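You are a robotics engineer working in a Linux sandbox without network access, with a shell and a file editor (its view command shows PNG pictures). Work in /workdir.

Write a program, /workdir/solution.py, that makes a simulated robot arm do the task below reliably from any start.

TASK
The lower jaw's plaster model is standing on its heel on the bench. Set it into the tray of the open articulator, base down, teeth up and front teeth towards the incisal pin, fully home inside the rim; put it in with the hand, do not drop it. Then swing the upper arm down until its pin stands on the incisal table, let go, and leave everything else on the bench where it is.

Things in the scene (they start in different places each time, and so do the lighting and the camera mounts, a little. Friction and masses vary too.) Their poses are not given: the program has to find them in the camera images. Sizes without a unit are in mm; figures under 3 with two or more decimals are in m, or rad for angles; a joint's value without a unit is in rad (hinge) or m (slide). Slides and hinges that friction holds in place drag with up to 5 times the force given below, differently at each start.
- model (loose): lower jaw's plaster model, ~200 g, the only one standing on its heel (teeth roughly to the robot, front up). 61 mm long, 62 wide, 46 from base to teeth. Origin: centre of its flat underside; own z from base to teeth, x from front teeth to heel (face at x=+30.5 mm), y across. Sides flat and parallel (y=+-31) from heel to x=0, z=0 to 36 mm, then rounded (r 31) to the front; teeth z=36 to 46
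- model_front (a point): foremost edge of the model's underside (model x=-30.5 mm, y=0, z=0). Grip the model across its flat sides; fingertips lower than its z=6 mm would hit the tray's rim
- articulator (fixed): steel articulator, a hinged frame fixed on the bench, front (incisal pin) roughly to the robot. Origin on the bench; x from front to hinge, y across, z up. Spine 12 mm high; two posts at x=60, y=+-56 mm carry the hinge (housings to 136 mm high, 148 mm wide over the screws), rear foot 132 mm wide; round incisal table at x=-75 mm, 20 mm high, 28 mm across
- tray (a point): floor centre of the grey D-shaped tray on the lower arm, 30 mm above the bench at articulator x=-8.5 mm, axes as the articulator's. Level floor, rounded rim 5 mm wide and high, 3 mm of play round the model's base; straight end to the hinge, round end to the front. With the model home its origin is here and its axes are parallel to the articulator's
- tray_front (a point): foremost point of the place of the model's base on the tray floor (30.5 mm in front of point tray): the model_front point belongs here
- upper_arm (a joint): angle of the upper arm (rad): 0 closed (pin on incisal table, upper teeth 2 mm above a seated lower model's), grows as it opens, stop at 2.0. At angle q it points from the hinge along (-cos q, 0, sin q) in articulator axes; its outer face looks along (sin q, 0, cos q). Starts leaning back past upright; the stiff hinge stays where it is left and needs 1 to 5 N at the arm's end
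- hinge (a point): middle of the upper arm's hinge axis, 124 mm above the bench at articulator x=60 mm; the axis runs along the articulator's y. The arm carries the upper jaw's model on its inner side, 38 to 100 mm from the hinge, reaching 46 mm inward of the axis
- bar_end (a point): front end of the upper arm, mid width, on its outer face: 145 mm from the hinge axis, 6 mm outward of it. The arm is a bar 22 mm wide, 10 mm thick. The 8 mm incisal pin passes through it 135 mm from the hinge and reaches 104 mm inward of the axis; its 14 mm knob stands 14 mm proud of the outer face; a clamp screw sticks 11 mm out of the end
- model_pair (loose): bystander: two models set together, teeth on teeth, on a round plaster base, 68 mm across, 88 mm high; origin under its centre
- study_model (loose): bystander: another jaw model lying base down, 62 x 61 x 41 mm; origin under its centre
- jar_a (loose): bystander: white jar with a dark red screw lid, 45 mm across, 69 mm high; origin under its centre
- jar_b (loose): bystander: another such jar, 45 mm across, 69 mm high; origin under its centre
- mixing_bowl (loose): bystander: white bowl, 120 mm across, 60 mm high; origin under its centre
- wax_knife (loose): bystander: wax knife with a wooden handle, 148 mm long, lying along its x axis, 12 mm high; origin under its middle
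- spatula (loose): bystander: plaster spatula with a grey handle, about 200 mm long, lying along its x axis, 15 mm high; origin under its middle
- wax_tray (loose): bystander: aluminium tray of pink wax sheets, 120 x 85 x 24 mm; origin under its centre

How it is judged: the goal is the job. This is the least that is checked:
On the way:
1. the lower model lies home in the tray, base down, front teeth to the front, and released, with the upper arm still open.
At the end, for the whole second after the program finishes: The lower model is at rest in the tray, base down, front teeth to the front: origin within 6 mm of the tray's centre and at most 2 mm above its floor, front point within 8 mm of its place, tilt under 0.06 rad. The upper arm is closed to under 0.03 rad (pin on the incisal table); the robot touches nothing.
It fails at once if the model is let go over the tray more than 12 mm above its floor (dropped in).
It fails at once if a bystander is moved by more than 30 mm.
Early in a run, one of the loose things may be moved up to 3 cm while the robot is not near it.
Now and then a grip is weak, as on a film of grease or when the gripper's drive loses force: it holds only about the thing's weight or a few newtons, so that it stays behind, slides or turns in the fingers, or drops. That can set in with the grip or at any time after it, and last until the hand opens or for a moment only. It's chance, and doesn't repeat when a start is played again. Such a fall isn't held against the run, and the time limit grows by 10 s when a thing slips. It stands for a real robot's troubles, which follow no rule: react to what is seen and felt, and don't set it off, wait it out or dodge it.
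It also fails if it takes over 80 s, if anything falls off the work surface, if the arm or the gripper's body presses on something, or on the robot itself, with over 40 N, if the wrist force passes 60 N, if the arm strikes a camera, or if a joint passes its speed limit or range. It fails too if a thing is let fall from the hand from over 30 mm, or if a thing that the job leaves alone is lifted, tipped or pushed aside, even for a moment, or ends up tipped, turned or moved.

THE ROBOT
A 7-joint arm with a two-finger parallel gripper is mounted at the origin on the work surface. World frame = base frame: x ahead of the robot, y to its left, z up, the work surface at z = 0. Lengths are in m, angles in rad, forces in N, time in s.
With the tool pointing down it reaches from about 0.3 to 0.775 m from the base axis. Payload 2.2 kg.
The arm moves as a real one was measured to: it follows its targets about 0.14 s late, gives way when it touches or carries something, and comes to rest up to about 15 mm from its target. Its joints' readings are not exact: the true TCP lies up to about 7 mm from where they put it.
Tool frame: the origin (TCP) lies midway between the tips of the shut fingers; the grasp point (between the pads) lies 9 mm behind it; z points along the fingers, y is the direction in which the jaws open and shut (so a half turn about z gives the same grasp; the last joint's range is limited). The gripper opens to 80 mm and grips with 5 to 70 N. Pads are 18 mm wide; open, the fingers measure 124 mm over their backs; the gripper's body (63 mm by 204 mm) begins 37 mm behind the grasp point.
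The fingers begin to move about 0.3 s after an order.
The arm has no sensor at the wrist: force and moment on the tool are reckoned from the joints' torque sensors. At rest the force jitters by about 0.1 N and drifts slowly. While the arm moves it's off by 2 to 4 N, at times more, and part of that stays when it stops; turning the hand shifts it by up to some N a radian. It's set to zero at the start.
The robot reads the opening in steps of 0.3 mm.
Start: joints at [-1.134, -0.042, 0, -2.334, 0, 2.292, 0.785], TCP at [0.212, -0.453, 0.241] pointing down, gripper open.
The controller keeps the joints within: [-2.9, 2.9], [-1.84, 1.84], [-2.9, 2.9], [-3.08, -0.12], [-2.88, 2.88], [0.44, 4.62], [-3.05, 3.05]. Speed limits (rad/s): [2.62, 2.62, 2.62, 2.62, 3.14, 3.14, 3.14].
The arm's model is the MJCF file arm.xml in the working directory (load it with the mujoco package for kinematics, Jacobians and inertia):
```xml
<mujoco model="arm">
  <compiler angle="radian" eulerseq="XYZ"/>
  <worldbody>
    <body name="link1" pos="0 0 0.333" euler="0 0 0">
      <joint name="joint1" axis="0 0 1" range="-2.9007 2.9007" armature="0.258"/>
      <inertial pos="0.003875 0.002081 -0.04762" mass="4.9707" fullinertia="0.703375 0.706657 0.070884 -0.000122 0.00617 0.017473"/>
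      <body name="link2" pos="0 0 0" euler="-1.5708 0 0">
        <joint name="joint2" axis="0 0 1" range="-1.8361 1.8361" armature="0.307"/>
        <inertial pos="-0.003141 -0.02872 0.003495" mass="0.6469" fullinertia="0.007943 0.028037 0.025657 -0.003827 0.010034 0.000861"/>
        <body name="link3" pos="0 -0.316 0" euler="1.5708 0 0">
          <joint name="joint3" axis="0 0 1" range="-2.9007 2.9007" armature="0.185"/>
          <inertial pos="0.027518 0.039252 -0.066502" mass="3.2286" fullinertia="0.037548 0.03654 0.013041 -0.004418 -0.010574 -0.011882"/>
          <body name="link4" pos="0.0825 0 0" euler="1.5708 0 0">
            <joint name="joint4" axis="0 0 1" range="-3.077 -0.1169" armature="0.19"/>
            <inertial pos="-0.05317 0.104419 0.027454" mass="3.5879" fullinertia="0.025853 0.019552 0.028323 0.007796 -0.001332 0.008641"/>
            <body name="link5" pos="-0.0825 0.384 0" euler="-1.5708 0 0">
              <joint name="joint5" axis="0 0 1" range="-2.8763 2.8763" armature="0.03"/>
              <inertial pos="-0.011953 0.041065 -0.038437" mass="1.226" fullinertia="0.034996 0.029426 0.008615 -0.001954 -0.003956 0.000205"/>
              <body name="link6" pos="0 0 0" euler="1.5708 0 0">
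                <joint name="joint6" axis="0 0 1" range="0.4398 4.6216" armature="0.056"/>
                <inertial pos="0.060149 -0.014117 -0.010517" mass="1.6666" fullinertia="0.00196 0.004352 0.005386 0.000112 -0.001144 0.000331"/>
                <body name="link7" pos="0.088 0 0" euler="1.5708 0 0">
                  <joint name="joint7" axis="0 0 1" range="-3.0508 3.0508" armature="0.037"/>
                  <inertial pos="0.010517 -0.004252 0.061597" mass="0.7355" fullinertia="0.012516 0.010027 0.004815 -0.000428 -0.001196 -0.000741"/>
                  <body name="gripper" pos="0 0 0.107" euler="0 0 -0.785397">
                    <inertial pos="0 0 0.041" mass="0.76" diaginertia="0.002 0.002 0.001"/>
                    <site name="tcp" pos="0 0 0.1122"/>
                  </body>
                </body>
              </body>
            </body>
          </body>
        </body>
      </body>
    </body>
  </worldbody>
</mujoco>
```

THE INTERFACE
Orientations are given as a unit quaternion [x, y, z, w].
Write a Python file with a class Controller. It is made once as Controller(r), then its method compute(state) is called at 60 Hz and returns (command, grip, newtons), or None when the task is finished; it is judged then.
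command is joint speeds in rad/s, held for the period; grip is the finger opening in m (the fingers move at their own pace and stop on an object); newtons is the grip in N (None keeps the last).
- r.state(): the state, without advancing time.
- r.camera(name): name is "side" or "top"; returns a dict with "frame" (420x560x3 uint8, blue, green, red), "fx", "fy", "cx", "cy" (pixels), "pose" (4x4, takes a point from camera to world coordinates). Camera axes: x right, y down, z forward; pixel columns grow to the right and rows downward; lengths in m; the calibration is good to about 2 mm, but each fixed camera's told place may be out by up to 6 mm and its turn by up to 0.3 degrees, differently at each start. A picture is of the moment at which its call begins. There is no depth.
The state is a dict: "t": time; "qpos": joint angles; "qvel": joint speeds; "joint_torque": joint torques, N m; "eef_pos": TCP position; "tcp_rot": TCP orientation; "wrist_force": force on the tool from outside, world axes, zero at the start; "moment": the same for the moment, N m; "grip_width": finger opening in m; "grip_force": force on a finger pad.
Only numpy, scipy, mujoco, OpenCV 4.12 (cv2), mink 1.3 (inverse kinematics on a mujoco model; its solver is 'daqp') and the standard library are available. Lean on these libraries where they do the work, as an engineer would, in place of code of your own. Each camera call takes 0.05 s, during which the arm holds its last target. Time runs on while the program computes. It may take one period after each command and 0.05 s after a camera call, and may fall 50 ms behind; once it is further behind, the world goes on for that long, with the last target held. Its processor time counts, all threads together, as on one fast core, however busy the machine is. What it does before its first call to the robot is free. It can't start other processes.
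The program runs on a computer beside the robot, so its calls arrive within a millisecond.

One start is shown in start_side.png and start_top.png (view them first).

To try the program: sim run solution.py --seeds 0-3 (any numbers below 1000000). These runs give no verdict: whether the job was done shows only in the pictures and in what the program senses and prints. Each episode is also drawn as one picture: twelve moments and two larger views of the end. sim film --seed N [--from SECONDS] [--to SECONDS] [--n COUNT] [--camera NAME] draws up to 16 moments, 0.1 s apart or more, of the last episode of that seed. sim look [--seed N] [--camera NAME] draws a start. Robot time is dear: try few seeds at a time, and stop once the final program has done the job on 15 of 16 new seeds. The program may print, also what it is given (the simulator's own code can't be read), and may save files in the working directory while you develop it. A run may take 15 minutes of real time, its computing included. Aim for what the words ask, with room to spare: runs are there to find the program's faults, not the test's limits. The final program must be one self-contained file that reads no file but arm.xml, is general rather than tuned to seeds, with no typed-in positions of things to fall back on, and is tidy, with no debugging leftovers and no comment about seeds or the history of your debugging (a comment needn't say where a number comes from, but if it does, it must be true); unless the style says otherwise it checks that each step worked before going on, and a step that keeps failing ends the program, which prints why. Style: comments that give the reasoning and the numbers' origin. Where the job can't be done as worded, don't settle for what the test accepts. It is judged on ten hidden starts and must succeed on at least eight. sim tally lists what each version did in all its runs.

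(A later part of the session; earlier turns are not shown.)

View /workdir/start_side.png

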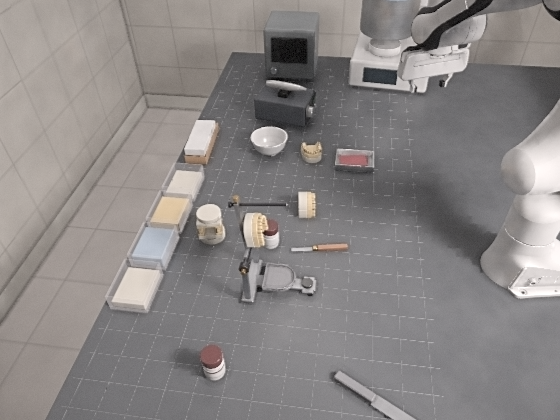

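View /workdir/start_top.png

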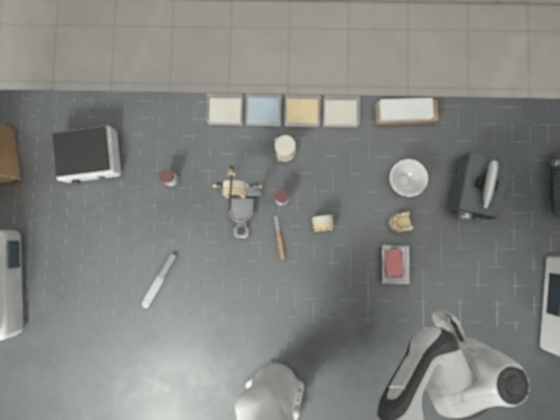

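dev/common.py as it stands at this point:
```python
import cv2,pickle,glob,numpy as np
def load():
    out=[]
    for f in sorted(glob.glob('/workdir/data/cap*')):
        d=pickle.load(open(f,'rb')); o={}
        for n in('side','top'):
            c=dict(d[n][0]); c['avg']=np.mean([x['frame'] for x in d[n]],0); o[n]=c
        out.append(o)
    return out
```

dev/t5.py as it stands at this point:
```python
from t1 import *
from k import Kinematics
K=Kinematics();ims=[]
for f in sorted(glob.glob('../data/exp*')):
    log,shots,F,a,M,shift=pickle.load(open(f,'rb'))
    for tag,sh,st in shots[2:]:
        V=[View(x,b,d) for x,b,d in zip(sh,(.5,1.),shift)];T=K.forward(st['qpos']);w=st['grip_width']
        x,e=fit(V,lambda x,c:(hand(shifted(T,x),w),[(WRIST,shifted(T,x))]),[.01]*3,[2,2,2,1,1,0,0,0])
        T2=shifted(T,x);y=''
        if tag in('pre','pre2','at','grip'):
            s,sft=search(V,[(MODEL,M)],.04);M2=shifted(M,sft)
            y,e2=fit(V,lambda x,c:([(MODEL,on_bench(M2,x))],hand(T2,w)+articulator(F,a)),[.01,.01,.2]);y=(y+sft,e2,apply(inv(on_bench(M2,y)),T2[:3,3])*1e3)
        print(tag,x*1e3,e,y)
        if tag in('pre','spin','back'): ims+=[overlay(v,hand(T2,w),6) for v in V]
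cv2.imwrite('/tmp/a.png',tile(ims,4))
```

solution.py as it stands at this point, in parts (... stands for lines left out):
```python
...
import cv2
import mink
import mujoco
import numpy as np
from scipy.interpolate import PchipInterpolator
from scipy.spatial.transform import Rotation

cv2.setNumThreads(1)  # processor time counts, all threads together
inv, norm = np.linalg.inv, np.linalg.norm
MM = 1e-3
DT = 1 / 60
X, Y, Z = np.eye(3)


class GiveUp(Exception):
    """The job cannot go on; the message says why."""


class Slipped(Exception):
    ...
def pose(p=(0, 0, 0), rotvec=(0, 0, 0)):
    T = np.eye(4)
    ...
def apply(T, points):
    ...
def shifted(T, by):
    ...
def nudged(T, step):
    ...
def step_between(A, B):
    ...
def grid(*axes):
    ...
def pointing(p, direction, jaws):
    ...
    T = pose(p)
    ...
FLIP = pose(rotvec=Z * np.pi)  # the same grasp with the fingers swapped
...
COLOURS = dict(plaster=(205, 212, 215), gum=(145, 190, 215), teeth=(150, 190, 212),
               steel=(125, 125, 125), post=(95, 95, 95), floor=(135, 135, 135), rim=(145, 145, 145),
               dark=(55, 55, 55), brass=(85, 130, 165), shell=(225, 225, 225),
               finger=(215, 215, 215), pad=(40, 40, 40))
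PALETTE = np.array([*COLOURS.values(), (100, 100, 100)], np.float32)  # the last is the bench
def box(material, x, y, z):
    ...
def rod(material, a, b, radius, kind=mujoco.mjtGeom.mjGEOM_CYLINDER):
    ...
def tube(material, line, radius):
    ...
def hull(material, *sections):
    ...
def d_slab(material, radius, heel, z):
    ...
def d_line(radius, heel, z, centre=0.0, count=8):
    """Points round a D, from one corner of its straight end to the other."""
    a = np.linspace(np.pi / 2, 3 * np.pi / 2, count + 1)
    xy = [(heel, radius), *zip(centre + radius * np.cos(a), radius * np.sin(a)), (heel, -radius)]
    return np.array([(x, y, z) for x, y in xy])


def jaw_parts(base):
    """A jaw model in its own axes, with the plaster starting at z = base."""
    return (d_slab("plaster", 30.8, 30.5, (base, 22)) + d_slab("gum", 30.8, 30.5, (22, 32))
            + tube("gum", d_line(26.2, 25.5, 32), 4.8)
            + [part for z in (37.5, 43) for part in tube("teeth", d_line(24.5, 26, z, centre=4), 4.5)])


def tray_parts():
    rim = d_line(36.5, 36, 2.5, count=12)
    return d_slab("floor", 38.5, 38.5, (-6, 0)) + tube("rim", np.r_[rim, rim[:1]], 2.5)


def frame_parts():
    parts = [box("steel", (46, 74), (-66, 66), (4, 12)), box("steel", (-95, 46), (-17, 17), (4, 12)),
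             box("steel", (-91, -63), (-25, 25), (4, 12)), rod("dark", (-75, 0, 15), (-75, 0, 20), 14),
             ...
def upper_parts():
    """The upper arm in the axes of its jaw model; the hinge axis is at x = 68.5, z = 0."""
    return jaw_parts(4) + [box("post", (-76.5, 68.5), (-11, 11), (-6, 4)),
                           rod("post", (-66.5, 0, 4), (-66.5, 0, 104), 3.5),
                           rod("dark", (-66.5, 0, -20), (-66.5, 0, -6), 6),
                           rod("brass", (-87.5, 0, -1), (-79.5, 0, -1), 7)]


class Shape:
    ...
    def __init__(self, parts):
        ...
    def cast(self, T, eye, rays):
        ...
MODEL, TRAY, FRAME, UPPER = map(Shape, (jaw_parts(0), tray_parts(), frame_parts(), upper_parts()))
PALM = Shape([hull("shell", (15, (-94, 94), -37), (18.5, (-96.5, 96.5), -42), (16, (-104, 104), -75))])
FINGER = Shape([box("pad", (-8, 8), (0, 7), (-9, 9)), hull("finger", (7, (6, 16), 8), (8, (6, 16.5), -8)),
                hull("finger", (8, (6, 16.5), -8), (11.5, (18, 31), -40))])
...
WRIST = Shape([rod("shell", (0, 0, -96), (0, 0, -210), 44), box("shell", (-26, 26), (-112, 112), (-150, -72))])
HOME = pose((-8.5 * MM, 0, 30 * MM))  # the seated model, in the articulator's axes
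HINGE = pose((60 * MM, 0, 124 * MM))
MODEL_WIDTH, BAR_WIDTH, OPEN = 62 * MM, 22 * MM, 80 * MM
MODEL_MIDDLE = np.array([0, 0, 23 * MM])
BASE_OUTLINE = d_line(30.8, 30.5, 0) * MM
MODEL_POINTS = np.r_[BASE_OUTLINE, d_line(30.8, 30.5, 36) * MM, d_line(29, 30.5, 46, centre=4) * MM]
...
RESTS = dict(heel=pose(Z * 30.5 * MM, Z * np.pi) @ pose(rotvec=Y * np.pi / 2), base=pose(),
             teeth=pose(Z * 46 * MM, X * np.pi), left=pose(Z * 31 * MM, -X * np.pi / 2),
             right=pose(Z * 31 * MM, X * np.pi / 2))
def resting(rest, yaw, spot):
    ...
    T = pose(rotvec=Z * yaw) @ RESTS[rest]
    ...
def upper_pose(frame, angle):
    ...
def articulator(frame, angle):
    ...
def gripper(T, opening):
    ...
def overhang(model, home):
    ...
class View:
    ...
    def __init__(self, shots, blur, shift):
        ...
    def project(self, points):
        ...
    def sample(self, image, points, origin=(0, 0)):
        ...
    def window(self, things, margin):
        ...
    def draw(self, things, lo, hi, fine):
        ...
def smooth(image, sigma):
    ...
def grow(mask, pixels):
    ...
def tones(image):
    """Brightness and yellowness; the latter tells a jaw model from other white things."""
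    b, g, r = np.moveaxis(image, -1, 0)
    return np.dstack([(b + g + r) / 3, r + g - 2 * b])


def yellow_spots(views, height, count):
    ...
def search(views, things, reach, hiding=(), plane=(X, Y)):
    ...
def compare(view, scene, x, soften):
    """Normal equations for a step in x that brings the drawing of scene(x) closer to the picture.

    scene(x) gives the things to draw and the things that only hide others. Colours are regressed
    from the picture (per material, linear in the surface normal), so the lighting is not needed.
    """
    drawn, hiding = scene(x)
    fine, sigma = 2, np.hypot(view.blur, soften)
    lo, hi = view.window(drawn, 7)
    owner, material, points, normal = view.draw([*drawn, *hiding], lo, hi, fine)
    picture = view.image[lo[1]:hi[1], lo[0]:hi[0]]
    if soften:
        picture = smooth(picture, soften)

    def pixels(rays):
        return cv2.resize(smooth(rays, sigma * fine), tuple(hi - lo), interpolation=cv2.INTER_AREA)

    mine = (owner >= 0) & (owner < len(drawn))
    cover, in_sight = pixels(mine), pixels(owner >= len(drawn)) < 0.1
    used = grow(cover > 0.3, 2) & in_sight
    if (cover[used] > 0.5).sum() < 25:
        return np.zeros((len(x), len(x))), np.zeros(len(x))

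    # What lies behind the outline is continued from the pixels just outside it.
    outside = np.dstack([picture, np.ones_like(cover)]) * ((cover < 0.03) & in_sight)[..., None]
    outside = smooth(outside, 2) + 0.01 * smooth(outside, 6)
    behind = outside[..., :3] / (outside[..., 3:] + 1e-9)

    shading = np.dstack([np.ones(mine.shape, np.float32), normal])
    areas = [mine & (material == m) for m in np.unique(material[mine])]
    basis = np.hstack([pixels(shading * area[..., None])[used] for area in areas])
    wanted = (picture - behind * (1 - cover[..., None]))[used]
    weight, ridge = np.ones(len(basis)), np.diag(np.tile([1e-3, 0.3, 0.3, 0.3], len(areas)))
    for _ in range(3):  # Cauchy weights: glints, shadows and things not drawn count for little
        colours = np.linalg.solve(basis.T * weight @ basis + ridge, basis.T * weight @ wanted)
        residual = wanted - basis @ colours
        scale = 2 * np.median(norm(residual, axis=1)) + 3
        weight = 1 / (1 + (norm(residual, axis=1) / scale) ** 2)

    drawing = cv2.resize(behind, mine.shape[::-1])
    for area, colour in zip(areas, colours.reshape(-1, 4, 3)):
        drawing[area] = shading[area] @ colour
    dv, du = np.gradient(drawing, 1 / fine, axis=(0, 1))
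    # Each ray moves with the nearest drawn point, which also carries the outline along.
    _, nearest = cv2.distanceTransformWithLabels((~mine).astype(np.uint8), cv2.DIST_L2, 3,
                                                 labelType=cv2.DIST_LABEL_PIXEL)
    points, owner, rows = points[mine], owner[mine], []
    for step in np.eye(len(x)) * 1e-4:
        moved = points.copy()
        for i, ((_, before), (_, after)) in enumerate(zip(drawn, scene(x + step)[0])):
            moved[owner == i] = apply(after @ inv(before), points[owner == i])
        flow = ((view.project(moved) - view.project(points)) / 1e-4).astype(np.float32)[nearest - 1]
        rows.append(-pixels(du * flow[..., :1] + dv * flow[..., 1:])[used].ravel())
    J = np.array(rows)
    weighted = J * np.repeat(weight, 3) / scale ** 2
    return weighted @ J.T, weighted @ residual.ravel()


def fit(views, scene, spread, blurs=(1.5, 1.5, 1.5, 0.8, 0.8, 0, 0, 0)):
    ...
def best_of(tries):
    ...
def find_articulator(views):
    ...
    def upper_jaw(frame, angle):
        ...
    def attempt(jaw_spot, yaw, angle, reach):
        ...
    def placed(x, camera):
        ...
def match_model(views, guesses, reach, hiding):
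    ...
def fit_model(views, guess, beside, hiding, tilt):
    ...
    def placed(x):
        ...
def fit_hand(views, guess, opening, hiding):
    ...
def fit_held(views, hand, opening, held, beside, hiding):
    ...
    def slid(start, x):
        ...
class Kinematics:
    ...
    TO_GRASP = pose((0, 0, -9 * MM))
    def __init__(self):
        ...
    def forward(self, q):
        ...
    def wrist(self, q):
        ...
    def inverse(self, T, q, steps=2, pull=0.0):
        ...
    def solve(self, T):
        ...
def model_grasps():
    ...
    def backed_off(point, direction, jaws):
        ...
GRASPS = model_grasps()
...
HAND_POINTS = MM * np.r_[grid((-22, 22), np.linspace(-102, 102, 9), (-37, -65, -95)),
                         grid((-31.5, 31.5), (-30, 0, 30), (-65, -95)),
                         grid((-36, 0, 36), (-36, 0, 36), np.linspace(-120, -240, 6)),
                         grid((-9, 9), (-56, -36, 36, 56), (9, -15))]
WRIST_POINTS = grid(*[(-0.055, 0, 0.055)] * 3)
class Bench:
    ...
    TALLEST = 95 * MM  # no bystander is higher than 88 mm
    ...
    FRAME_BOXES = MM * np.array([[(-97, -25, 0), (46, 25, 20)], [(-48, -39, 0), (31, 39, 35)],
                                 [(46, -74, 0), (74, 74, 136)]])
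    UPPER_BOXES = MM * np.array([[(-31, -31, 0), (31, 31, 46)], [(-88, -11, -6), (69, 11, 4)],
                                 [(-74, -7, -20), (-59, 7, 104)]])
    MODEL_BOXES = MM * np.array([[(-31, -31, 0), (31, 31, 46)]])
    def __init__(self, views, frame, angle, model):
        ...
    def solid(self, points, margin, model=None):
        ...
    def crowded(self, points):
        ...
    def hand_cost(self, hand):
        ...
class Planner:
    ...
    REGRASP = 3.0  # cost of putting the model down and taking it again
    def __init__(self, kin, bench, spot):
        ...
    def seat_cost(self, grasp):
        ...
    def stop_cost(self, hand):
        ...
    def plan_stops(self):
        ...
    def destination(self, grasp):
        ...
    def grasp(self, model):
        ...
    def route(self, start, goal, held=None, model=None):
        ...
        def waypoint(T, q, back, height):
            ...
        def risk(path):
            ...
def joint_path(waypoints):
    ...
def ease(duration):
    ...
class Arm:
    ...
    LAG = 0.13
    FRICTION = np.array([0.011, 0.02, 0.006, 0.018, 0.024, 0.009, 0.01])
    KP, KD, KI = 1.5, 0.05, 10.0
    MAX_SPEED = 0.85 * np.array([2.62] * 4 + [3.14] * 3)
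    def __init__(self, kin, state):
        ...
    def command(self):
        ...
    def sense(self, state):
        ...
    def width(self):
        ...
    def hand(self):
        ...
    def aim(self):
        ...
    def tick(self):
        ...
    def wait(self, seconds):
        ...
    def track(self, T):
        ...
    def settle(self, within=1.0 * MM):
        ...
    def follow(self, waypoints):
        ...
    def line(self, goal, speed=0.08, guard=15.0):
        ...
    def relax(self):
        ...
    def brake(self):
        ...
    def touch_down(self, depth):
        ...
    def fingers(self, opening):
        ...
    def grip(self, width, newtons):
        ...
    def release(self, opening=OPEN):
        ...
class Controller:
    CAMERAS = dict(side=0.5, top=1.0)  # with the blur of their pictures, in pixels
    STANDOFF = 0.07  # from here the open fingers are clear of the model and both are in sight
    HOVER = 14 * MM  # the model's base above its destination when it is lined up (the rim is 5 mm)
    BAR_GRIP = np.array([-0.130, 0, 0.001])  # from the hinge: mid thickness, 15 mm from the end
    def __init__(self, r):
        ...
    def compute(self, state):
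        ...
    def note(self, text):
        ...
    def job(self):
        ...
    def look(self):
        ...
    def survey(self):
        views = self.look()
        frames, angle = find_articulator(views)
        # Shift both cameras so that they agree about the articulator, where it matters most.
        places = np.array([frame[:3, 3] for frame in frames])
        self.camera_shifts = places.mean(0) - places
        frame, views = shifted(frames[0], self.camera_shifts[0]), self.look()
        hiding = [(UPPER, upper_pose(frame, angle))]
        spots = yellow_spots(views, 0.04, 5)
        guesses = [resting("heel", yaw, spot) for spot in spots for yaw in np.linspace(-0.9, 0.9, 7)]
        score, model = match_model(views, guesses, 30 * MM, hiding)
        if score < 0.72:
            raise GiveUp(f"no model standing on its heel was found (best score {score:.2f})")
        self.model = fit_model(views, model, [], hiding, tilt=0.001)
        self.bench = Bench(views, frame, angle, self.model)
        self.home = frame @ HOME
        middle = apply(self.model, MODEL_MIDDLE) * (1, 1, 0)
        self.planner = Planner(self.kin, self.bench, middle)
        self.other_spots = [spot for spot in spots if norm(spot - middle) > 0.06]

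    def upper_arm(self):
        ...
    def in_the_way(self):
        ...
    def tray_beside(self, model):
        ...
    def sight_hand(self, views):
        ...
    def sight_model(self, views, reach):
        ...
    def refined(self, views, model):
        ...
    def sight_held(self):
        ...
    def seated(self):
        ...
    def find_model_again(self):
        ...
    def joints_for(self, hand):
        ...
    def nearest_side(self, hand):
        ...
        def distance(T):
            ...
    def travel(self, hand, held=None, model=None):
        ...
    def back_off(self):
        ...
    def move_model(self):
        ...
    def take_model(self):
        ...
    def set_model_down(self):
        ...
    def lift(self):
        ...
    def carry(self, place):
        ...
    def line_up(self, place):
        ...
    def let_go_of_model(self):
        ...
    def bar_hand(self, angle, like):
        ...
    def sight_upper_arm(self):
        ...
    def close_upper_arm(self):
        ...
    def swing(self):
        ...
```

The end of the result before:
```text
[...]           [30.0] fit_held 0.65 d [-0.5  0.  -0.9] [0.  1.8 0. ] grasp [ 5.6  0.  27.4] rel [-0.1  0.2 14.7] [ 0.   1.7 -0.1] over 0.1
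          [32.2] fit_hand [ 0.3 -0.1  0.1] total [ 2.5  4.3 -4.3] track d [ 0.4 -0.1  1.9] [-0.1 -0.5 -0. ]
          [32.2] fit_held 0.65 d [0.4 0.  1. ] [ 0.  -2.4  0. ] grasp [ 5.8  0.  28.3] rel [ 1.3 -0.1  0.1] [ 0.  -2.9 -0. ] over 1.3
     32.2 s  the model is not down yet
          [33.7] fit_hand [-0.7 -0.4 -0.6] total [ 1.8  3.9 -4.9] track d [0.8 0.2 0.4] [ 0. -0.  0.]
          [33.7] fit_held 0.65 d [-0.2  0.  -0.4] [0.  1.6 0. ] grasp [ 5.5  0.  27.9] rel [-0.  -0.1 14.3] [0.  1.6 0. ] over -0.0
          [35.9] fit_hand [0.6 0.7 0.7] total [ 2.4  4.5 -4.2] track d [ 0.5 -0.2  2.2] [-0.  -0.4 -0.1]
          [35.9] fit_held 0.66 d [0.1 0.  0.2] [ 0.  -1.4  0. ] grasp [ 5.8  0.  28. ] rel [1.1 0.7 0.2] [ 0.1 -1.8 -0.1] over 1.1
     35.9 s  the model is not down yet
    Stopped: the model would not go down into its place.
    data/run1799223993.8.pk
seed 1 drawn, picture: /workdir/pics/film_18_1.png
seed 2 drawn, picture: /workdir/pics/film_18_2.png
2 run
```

```bash
cd /workdir; sed -i 's/self.home = frame @ HOME$/self.planner_placeholder/' solution.py; python - <<'E'
s=open('solution.py').read()
s=s.replace("        self.planner_placeholder\n","").replace("        self.other_spots =","        self.home = self.planner.home\n        self.other_spots =")
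open('solution.py','w').write(s)
E
cat > dev/u.py <<'E'
import sys,pickle,glob;sys.path.insert(0,'/workdir')
from solution import *
np.set_printoptions(precision=2,suppress=True,linewidth=170)
def overlay(v,things,s=6,others=[],m=10):
    lo,hi=v.window(things,m)
    o,m,p,n=v.draw(things+others,lo,hi,s);m=np.where(o>=len(things),-1,m)
    im=cv2.resize(v.image[lo[1]:hi[1],lo[0]:hi[0]],None,fx=s,fy=s,interpolation=cv2.INTER_CUBIC).clip(0,255).astype(np.uint8)
    e=(np.abs(np.diff(m,axis=0,append=-1))+np.abs(np.diff(m,axis=1,append=-1)))>0
    im[e]=(0,0,255); return im
def tile(ims,n):
    h=max(i.shape[0] for i in ims);w=max(i.shape[1] for i in ims)
    ims=[cv2.copyMakeBorder(i,0,h-i.shape[0],0,w-i.shape[1],0) for i in ims]
    while len(ims)%n: ims.append(ims[0]*0)
    return np.vstack([np.hstack(ims[i:i+n]) for i in range(0,len(ims),n)])
def views(s): return [View(x,b,d) for x,b,d in zip(s['sh'],(.5,1.),s['shift'])]
def run(tag): return pickle.load(open(glob.glob(f'/workdir/data/run*{tag}*')[0],'rb'))
E
cat > dev/v1.py <<'E'
from u import *
ims=[]
for tag,idx in(('3969',range(4,10)),('3993',range(3,6))):
  L=run(tag)
  for i in idx:
    s=L['shots'][i];held=L['shots'][idx[0]]['held']
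    ims+=[overlay(v,[(MODEL,s['hand']@held)],7,gripper(s['hand'],s['w'])) for v in views(s)]
    print(s['t'],s['w'])
cv2.imwrite('/tmp/a.png',tile(ims,6))
L=run('3969');print([(round(l[0]['t'],1),round(l[0]['grip_width']*1e3,1),round(l[0]['grip_force'])) for l in L['log'][300::40]])
E
cd dev; python v1.py
```

View /tmp/a.png

```text
16.4 0.061692000000000004
18.1583 0.061692000000000004
20.0083 0.061692000000000004
21.4167 0.061692000000000004
22.425 0.061692000000000004
24.9917 0.061692000000000004
13.675 0.061692000000000004
15.3917 0.061692000000000004
17.5917 0.061692000000000004
[(7.6, 80.0, 0), (8.3, 80.0, 0), (8.9, 80.0, 0), (9.6, 70.7, 0), (10.3, 61.7, 60), (10.9, 61.7, 60), (11.6, 61.7, 60), (12.3, 61.7, 60), (12.9, 61.7, 60), (13.6, 61.7, 60), (14.3, 61.7, 60), (14.9, 61.7, 60), (15.6, 61.7, 60), (16.3, 61.7, 60), (17.5, 61.7, 60), (18.1, 61.7, 60), (19.2, 61.7, 60), (19.9, 61.7, 60), (21.0, 61.7, 60), (22.2, 61.7, 60), (23.4, 61.7, 60), (24.1, 61.7, 60), (24.7, 61.7, 60), (25.8, 61.7, 60), (26.6, 61.7, 60), (27.2, 61.7, 60), (27.9, 61.7, 60), (28.6, 61.7, 60), (29.2, 61.7, 60), (29.9, 61.7, 60)]
```

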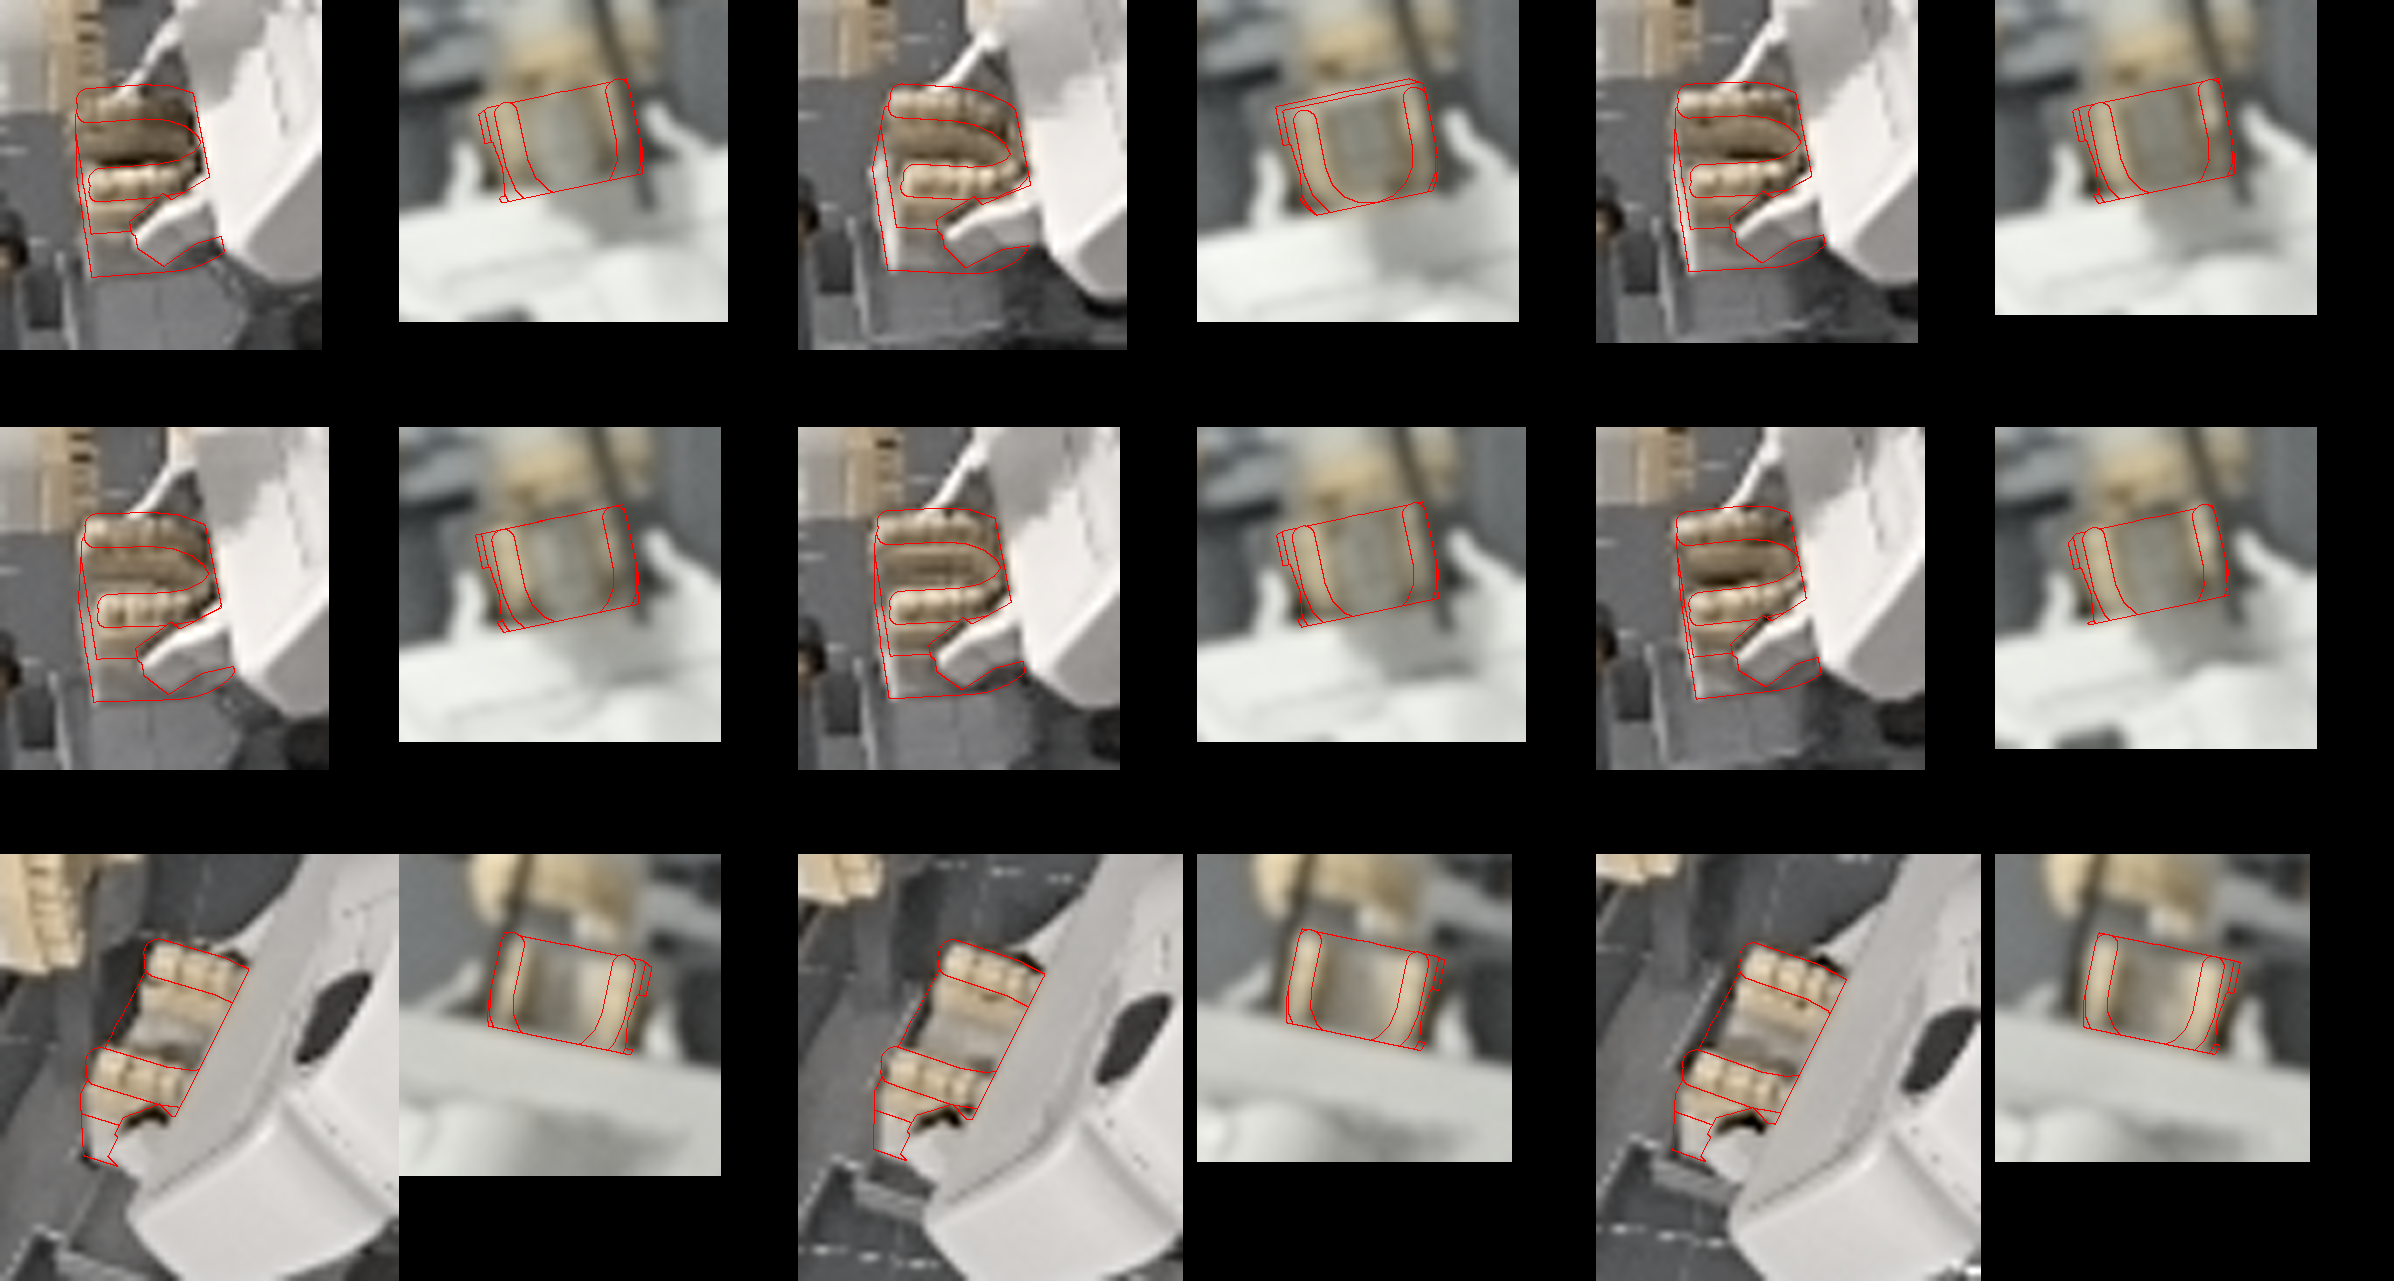

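```bash
cd /workdir; python - <<'E'
s=open('solution.py').read()
a=s.index('def jaw_parts');b=s.index('def tray_parts')
s=s[:a]+'''def jaw_parts(base):
    """A jaw model in its own axes: plaster from z = base, a horseshoe of gum, and the teeth."""
    edges = [d_line(radius, 30.5, z) for radius, z in ((30.8, 22), (30.8, 33), (27, 37), (20, 37), (14, 22))]
    gum = [("gum", dict(vertices=np.concatenate([edge[i:i + 2] for edge in edges]) * MM))
           for i in range(len(edges[0]) - 1)]
    teeth = [part for z in (38, 43) for part in tube("teeth", d_line(24.5, 26, z, centre=4), 4.5)]
    return d_slab("plaster", 30.8, 30.5, (base, 22)) + gum + teeth


'''+s[b:]
s=s.replace('''    return jaw_parts(4) + [box("post", (-76.5, 68.5), (-11, 11), (-6, 4)),
                           rod("post", (-66.5, 0, 4), (-66.5, 0, 104), 3.5),
                           rod("dark", (-66.5, 0, -20), (-66.5, 0, -6), 6),
                           rod("brass", (-87.5, 0, -1), (-79.5, 0, -1), 7)]''','''    palate = d_slab("gum", 22, 30.5, (22, 30))
    return jaw_parts(4) + palate + [box("post", (-76.5, 68.5), (-11, 11), (-6, 4)),
                                    rod("post", (-66.5, 0, 4), (-66.5, 0, 104), 3.5),
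                                    rod("dark", (-66.5, 0, -20), (-66.5, 0, -6), 6),
                                    rod("brass", (-87.5, 0, -1), (-79.5, 0, -1), 7)]''')
open('solution.py','w').write(s)
E
cat > dev/v2.py <<'E'
from u import *
import solution as S
from common import load
cases=[]
for tag,idx in(('3969',range(4,10)),('3993',range(3,6))):
  L=run(tag)
  for i in idx: cases.append((L['shots'][i],L['shots'][idx[0]]['held'],L['frame']))
def mk(k,lg):
    def tones(im):
        b,g,r=np.moveaxis(im,-1,0);m=(b+g+r)/3
        return np.dstack([np.log(m+10),k*(r+g-2*b)/(m+10)]) if lg else np.dstack([m,k*(r+g-2*b)])
    return tones
for k,lg in((1,0),(1,1),(2,1),(3,1),(5,1)):
    S.tones=mk(k,lg);print(k,lg)
    for s,held,F in cases[::2]:
        V=views(s);h=s['hand'];hid=[*gripper(h,s['w']),(WRIST,h),(UPPER,upper_pose(F,s['angle']))]
        r=[search(V,[(MODEL,h@pose(rotvec=Y*t)@held)],14*MM,hid,(h[:3,0],h[:3,2])) for t in np.linspace(-1.5,1.5,11)]
        print('  ',np.array([x[0] for x in r]),r[5][1]*1e3,round(search(V,[(MODEL,h@held)],0,hid)[0],2))
S.tones=mk(1,0)
ims=[]
for s,held,F in cases:
    V=views(s);h=s['hand'];hid=[*gripper(h,s['w']),(WRIST,h),(UPPER,upper_pose(F,s['angle']))]
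    sl=lambda x:pose((x[0],0,x[1]),Y*x[2])@held
    x=fit(V,lambda x,_:([(MODEL,h@sl(x)),(TRAY,F@HOME)],hid),[.005,.005,.1]);print(x*[1e3,1e3,100])
    ims+=[overlay(v,[(MODEL,h@sl(x))],7,hid) for v in V]
cv2.imwrite('/tmp/a.png',tile(ims,6))
E
cd dev; OMP_NUM_THREADS=1 python v2.py
```

View /tmp/a.png

```text
1 0
   [0.55 0.59 0.62 0.65 0.68 0.68 0.65 0.59 0.46 0.42 0.44] [ 6.9   1.59 -9.89] 0.63
   [0.61 0.62 0.63 0.66 0.67 0.66 0.62 0.58 0.51 0.49 0.38] [ 5.62  1.27 -2.61] 0.64
   [0.61 0.64 0.65 0.68 0.69 0.69 0.66 0.62 0.55 0.53 0.46] [ 2.84  0.63 -2.74] 0.69
   [0.54 0.53 0.57 0.65 0.7  0.7  0.68 0.62 0.59 0.61 0.48] [0. 0. 0.] 0.7
   [0.56 0.57 0.58 0.62 0.69 0.71 0.7  0.68 0.66 0.65 0.52] [0. 0. 0.] 0.71
1 1
   [0.55 0.57 0.6  0.62 0.66 0.65 0.62 0.57 0.46 0.41 0.41] [  5.52   1.29 -11.31] 0.61
   [0.62 0.62 0.62 0.65 0.67 0.64 0.61 0.57 0.51 0.48 0.38] [ 4.3   0.97 -4.07] 0.63
   [0.61 0.64 0.65 0.66 0.68 0.68 0.64 0.61 0.54 0.52 0.46] [ 2.84  0.63 -2.74] 0.67
   [0.54 0.52 0.55 0.63 0.69 0.68 0.66 0.6  0.57 0.59 0.46] [0. 0. 0.] 0.68
   [0.56 0.54 0.56 0.6  0.68 0.69 0.67 0.66 0.63 0.63 0.5 ] [-2.77  0.57 -0.17] 0.69
2 1
   [0.55 0.64 0.71 0.76 0.79 0.78 0.76 0.71 0.58 0.49 0.48] [ 4.14  0.96 -7.06] 0.77
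   [0.62 0.7  0.74 0.77 0.78 0.76 0.73 0.71 0.66 0.61 0.5 ] [ 2.86  0.64 -2.72] 0.76
   [0.62 0.7  0.75 0.79 0.8  0.79 0.77 0.73 0.66 0.6  0.5 ] [0. 0. 0.] 0.79
   [0.58 0.63 0.67 0.72 0.75 0.75 0.73 0.69 0.66 0.64 0.53] [0. 0. 0.] 0.75
   [0.62 0.66 0.69 0.72 0.75 0.76 0.74 0.72 0.69 0.67 0.54] [0. 0. 0.] 0.76
3 1
   [0.54 0.66 0.75 0.81 0.85 0.84 0.82 0.77 0.64 0.52 0.52] [ 2.76  0.64 -5.65] 0.83
   [0.63 0.73 0.79 0.83 0.84 0.82 0.79 0.78 0.72 0.66 0.57] [0. 0. 0.] 0.82
   [0.62 0.72 0.79 0.83 0.85 0.85 0.83 0.79 0.71 0.65 0.57] [0. 0. 0.] 0.85
   [0.65 0.71 0.76 0.79 0.8  0.79 0.78 0.75 0.72 0.69 0.58] [0. 0. 0.] 0.79
   [0.68 0.74 0.77 0.79 0.8  0.81 0.79 0.77 0.73 0.71 0.58] [0. 0. 0.] 0.81
5 1
   [0.53 0.67 0.77 0.85 0.88 0.88 0.86 0.81 0.68 0.55 0.56] [ 2.76  0.64 -5.65] 0.87
   [0.63 0.74 0.82 0.86 0.87 0.86 0.84 0.82 0.77 0.7  0.62] [0. 0. 0.] 0.86
   [0.62 0.73 0.81 0.86 0.88 0.89 0.88 0.83 0.75 0.68 0.62] [0. 0. 0.] 0.89
   [0.71 0.78 0.82 0.84 0.85 0.84 0.83 0.81 0.78 0.74 0.62] [0. 0. 0.] 0.84
   [0.74 0.8  0.83 0.84 0.85 0.85 0.83 0.81 0.77 0.75 0.62] [0. 0. 0.] 0.85
[ 6.7   3.6  -5.63]
[1.81 2.17 9.19]
[1.36 2.42 4.63]
[5.   3.31 0.64]
[4.59 2.57 5.54]
[-1.93 -0.09 12.68]
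[ 1.22 -1.19 -0.85]
[ 1.67 -0.94  4.29]
[ 1.71 -1.15  3.64]
```

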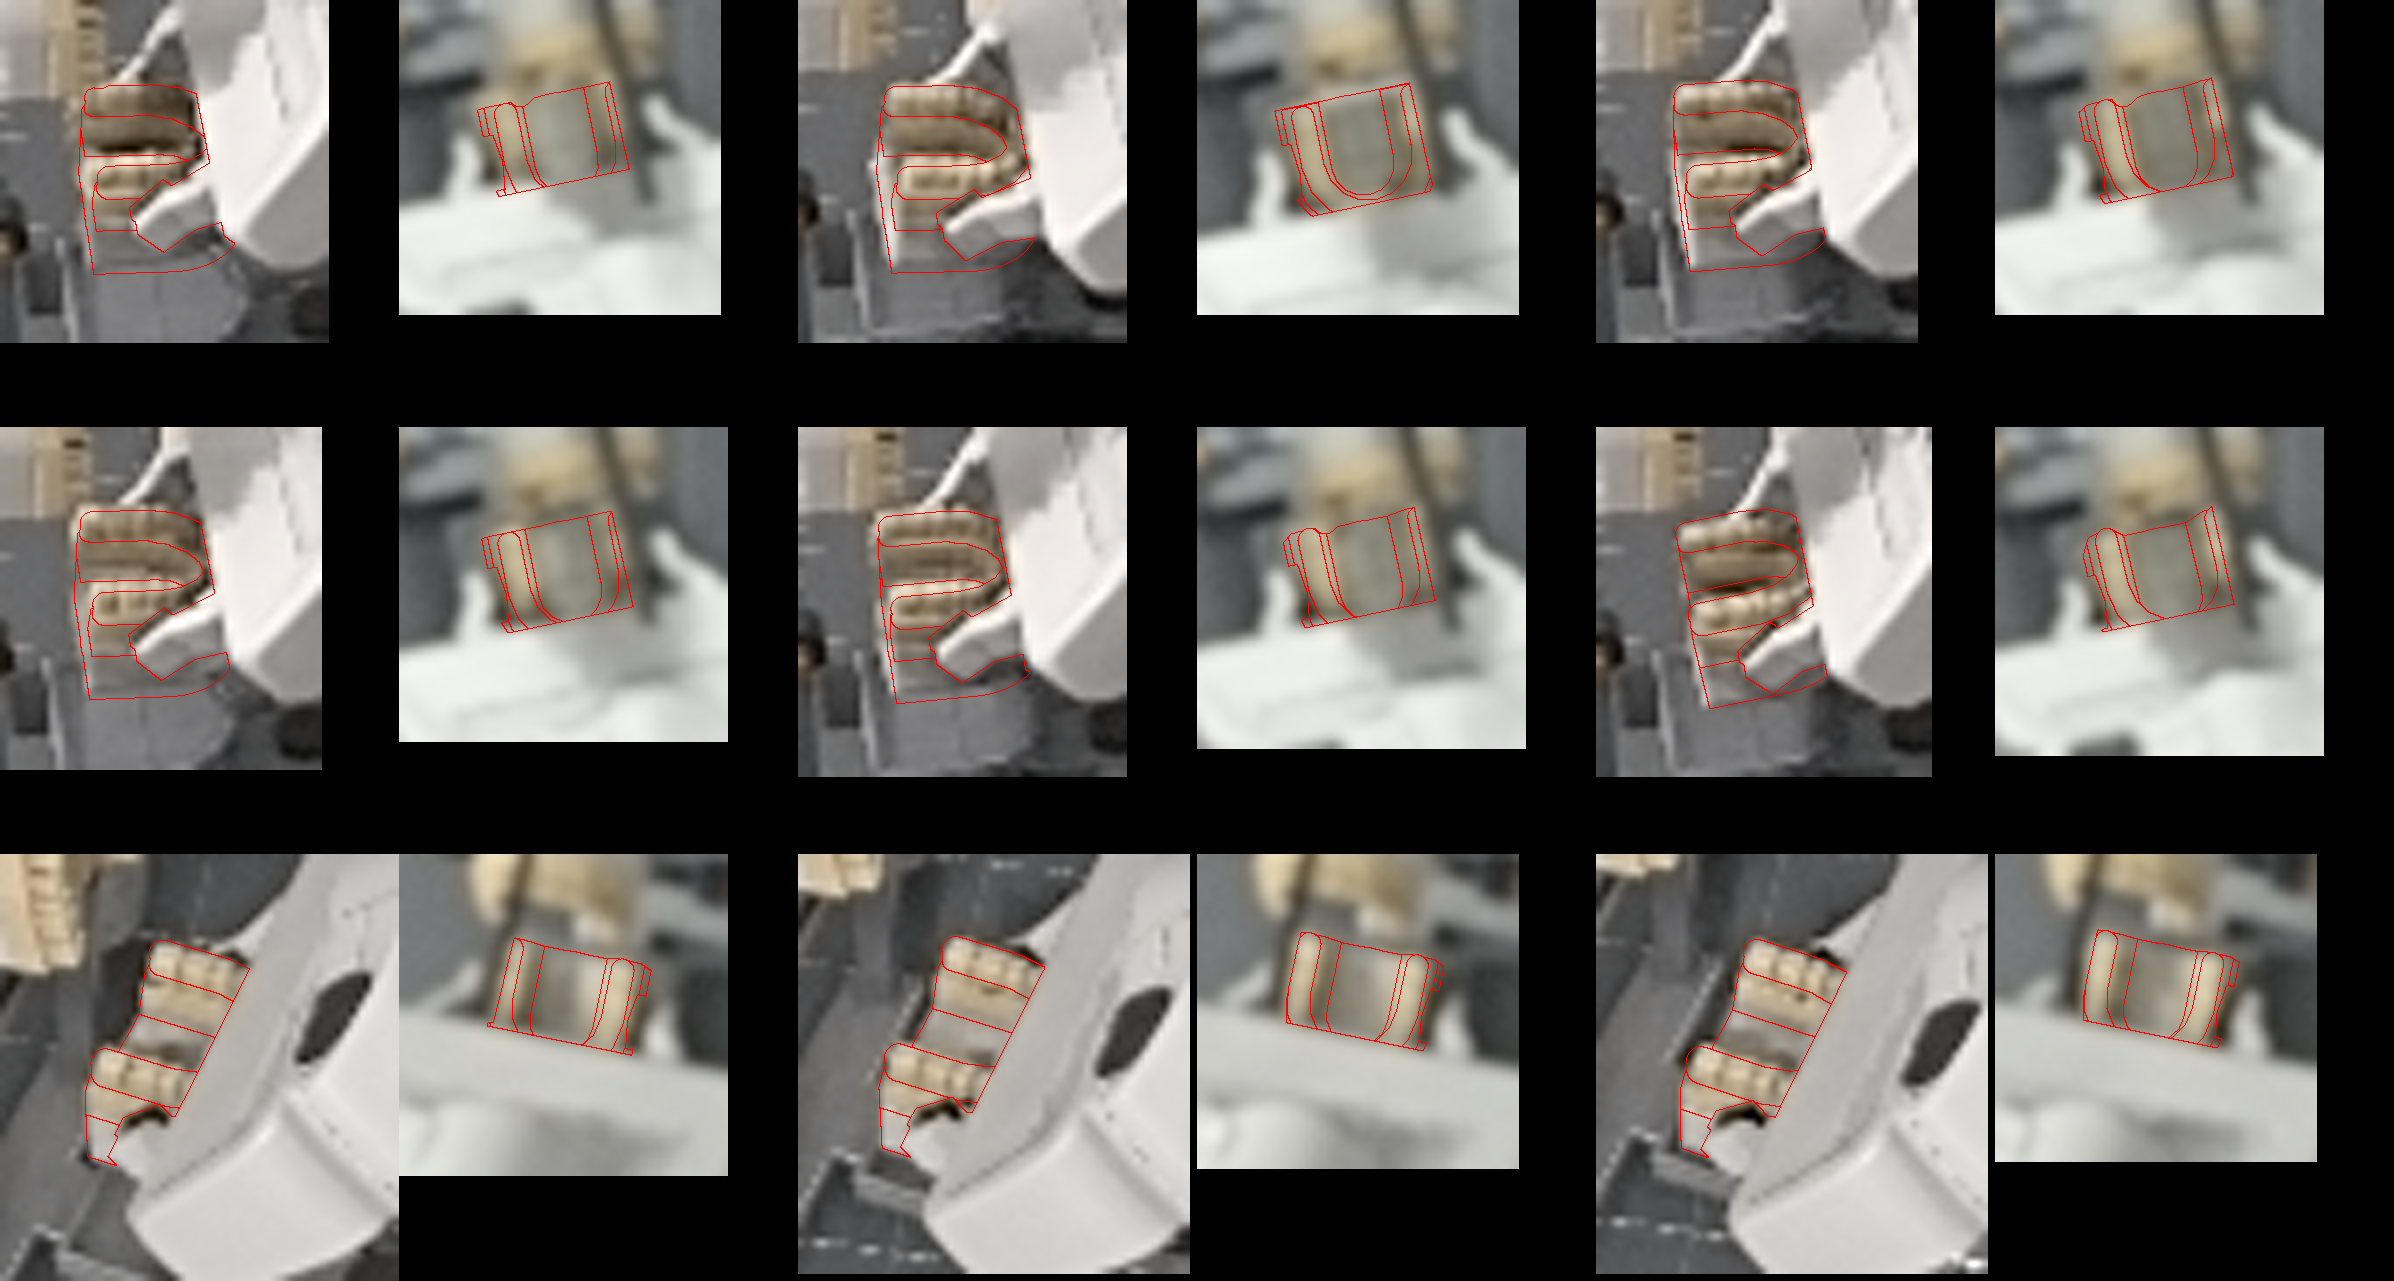

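```bash
cd /workdir; python - <<'E'
s=open('solution.py').read()
s=s.replace('''    """Brightness and yellowness; the latter tells a jaw model from other white things."""
    b, g, r = np.moveaxis(image, -1, 0)
    return np.dstack([(b + g + r) / 3, r + g - 2 * b])''','''    """Brightness and yellowness. The latter weighs more, as shadows hardly change it."""
    b, g, r = np.moveaxis(image, -1, 0)
    grey = (b + g + r) / 3 + 10
    return np.dstack([np.log(grey), YK * (r + g - 2 * b) / grey])''')
s=s.replace('''    J = np.array(rows)
    weighted = J * np.repeat(weight, 3) / scale ** 2
    return weighted @ J.T, weighted @ residual.ravel()''','''    # Shadows spoil brightness far more than hue, so the channels are weighed by their scatter.
    scatter = residual.T * weight @ residual / weight.sum() + FLOOR * np.eye(3)
    if not WH: scatter=np.eye(3)*np.trace(scatter)/3
    J = np.reshape(rows, (len(x), -1, 3))
    weighted = (J @ inv(scatter) * weight[:, None] / 10).reshape(len(x), -1)
    return weighted @ J.reshape(len(x), -1).T, weighted @ residual.ravel()''')
s=s.replace('X, Y, Z = np.eye(3)','X, Y, Z = np.eye(3)\nYK,FLOOR,WH=2.5,4,1')
open('solution.py','w').write(s)
E
cat > dev/v3.py <<'E'
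from u import *
import solution as S
from common import load
cases=[]
for tag,idx in(('3969',range(4,10)),('3993',range(3,9))):
  L=run(tag)
  for i in idx: cases.append((L['shots'][i],L['shots'][idx[0]]['held'],L['frame']))
S.WH=0;C=[]
for s,held,F in cases:
    V=views(s);up=[(UPPER,upper_pose(F,s['angle']))];h=shifted(s['hand'],fit_hand(V,s['hand'],s['w'],up));C.append((V,h,held,F,[*gripper(h,s['w']),(WRIST,h),*up]))
for S.WH,S.FLOOR in((0,4),(1,16),(1,4),(1,1)):
  o=[]
  for V,h,held,F,hid in C:
    sl=lambda x:pose((x[0],0,x[1]),Y*x[2])@held
    o.append(fit(V,lambda x,_:([(MODEL,h@sl(x)),(TRAY,F@HOME)],hid),[.005,.005,.1])*[1e3,1e3,100])
  print(S.WH,S.FLOOR);print(np.array(o).T.round(1))
for S.WH,S.FLOOR in((0,4),(1,4)):
  o=[]
  for d in load():
    V=[View([dict(d[n],frame=d[n]['avg'])],b,np.zeros(3)) for n,b in(('side',.5),('top',1.0))]
    G,a=find_articulator(V);mid=(G[0][:3,3]+G[1][:3,3])/2
    for v,g in zip(V,G): v.T=shifted(v.T,mid-g[:3,3])
    sp=yellow_spots(V,.04,5);R=[match_model(V,[resting('heel',y,s) for y in np.linspace(-.9,.9,7)],.03,[]) for s in sp]
    M=fit_model(V,best_of(R)[1],[],[],.001);sc=sorted(r[0] for r in R)
    o.append([*G[0][:2,3]*1e3,*G[1][:2,3]*1e3,G[0][1,0]*100,a*100,*M[:3,3]*1e3,M[1,2]*100,sc[-1]*100,sc[-2]*100])
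  print(np.array(o).round(1))
E
cd dev; OMP_NUM_THREADS=1 python v3.py
```

```text
0 4
[[ 1.5  1.3  3.9  4.3  4.6 -1.8  1.5  1.7  1.5  1.3  1.9  1.2]
 [ 5.6  2.9  3.7  3.1  2.7 -0.3 -0.8 -1.4 -1.2 -1.2 -0.5 -1. ]
 [11.3  9.8  1.6  4.3  5.7 13.  -0.3  3.9  3.6  4.9  2.4  3.8]]
1 16
[[ 1.7  0.2  1.1  3.6  3.8 -1.3  0.7  0.8  0.6  0.5  0.9  0.3]
 [ 4.3  2.1  1.9  2.9  2.8  0.1 -2.  -2.4 -2.  -2.2 -2.  -2. ]
 [ 8.2  8.5  3.8  3.3  6.5 10.   0.4  4.3  1.9  4.7  3.1  3.6]]
1 4
[[-0.7 -0.4  0.   2.6 -0.3 -1.4  0.4  0.1 -0.  -0.3  0.  -0.1]
 [ 2.4  1.7  1.2  2.3  0.9  0.1 -2.5 -3.3 -2.9 -3.  -3.1 -2.8]
 [ 9.8  9.7  5.4  2.1  6.1 11.3  0.5  4.3  2.1  5.1  3.2  3.7]]
1 1
[[-2.5 -0.9 -0.4  0.3 -0.8 -1.5  0.1 -0.2 -0.3 -0.6 -0.2 -0.4]
 [ 0.9  1.5  1.   1.2  0.9 -0.1 -2.9 -3.8 -3.2 -3.4 -3.2 -3.3]
 [10.8 10.6  4.4  3.   4.1 12.2  0.8  4.7  1.9  5.5  2.4  4.3]]
[[ 560.  -164.2  557.6 -159.1   22.1  160.4  574.9  200.1   34.7    2.6   88.4   69.1]
 [ 581.3  147.3  585.4  142.2  -23.9  178.8  596.6 -123.7   31.6  -10.7   88.6   68.1]
 [ 549.6 -168.6  546.8 -169.8    6.   161.3  548.   137.4   30.4   17.    86.4   54.2]
 [ 561.9  147.   561.2  145.5  -20.   172.4  586.6 -139.4   30.7   21.5   90.1   68.9]
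 [ 544.8 -167.1  541.6 -168.3  -11.6  181.2  597.7  185.8   34.5   19.6   83.4   61. ]
 [ 603.3  163.9  602.7  161.9  -20.9  170.5  580.7 -165.8   33.3   16.4   88.7   70.6]
 [ 578.   150.   576.2  146.9   -6.1  159.   609.8 -148.    33.7    6.9   87.4   67.2]
 [ 560.7  190.4  561.7  196.2   14.3  169.3  599.5 -174.5   33.4    6.2   89.9   67.9]
 [ 562.8 -128.9  559.2 -131.4  -13.8  169.   584.2  192.3   31.7  -16.4   87.8   68.5]
 [ 588.1 -109.   594.3 -122.5   14.3  168.8  602.3  154.    38.9  -22.4   86.4   73.6]
 [ 554.3  157.3  541.6  160.7  -22.5  172.7  551.2 -125.6   32.2   18.1   87.6   67.8]
 [ 607.9  144.5  602.8  138.6  -17.6  180.1  575.9 -182.5   33.4  -17.3   89.8   70. ]
 [ 567.8 -181.   563.  -175.5  -16.8  177.7  559.6  200.    33.7   14.7   83.8   72.6]
 [ 541.5 -124.8  549.4 -119.1  -12.4  181.   601.7  192.2   34.5   21.8   84.5   68.7]]
[[ 559.9 -164.4  558.1 -159.5   21.8  160.4  574.2  200.1   35.1    3.9   88.3   68.9]
 [ 581.   147.2  585.3  142.5  -24.   179.8  596.3 -123.8   31.3  -11.    88.5   68.1]
 [ 548.7 -168.6  546.4 -169.5    5.3  162.3  547.6  137.4   30.3   17.2   86.6   54.4]
 [ 561.4  147.2  561.3  145.3  -20.   173.6  586.  -139.2   31.1   22.    89.7   69. ]
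 [ 544.6 -167.6  541.5 -168.4  -11.8  181.7  597.2  186.2   34.2   19.1   83.3   60.9]
 [ 602.9  163.9  602.7  161.9  -21.   171.3  580.4 -165.6   33.5   15.9   88.7   70.6]
 [ 578.1  150.1  575.6  147.    -6.   161.5  608.5 -148.2   33.9    7.8   87.4   67.5]
 [ 560.5  190.5  561.7  196.1   14.5  169.7  599.1 -174.4   33.7    6.4   90.1   67.9]
 [ 562.3 -128.4  559.3 -131.4  -14.   169.9  584.1  192.6   32.4  -16.1   87.7   68.7]
 [ 588.8 -112.2  594.4 -122.6   13.8  168.8  602.3  152.7   35.5  -21.7   86.7   73.1]
 [ 554.1  157.5  541.7  160.6  -22.4  173.3  550.8 -125.3   32.9   18.2   87.6   68. ]
 [ 607.5  144.4  602.5  138.8  -17.7  180.8  575.7 -182.6   33.4  -17.    89.8   70.1]
 [ 567.5 -180.9  562.7 -175.7  -16.9  178.4  558.9  200.3   33.8   14.4   83.7   72.6]
 [ 541.3 -124.4  549.2 -119.4  -12.4  181.6  601.4  192.7   35.5   21.5   84.5   68.8]]
```

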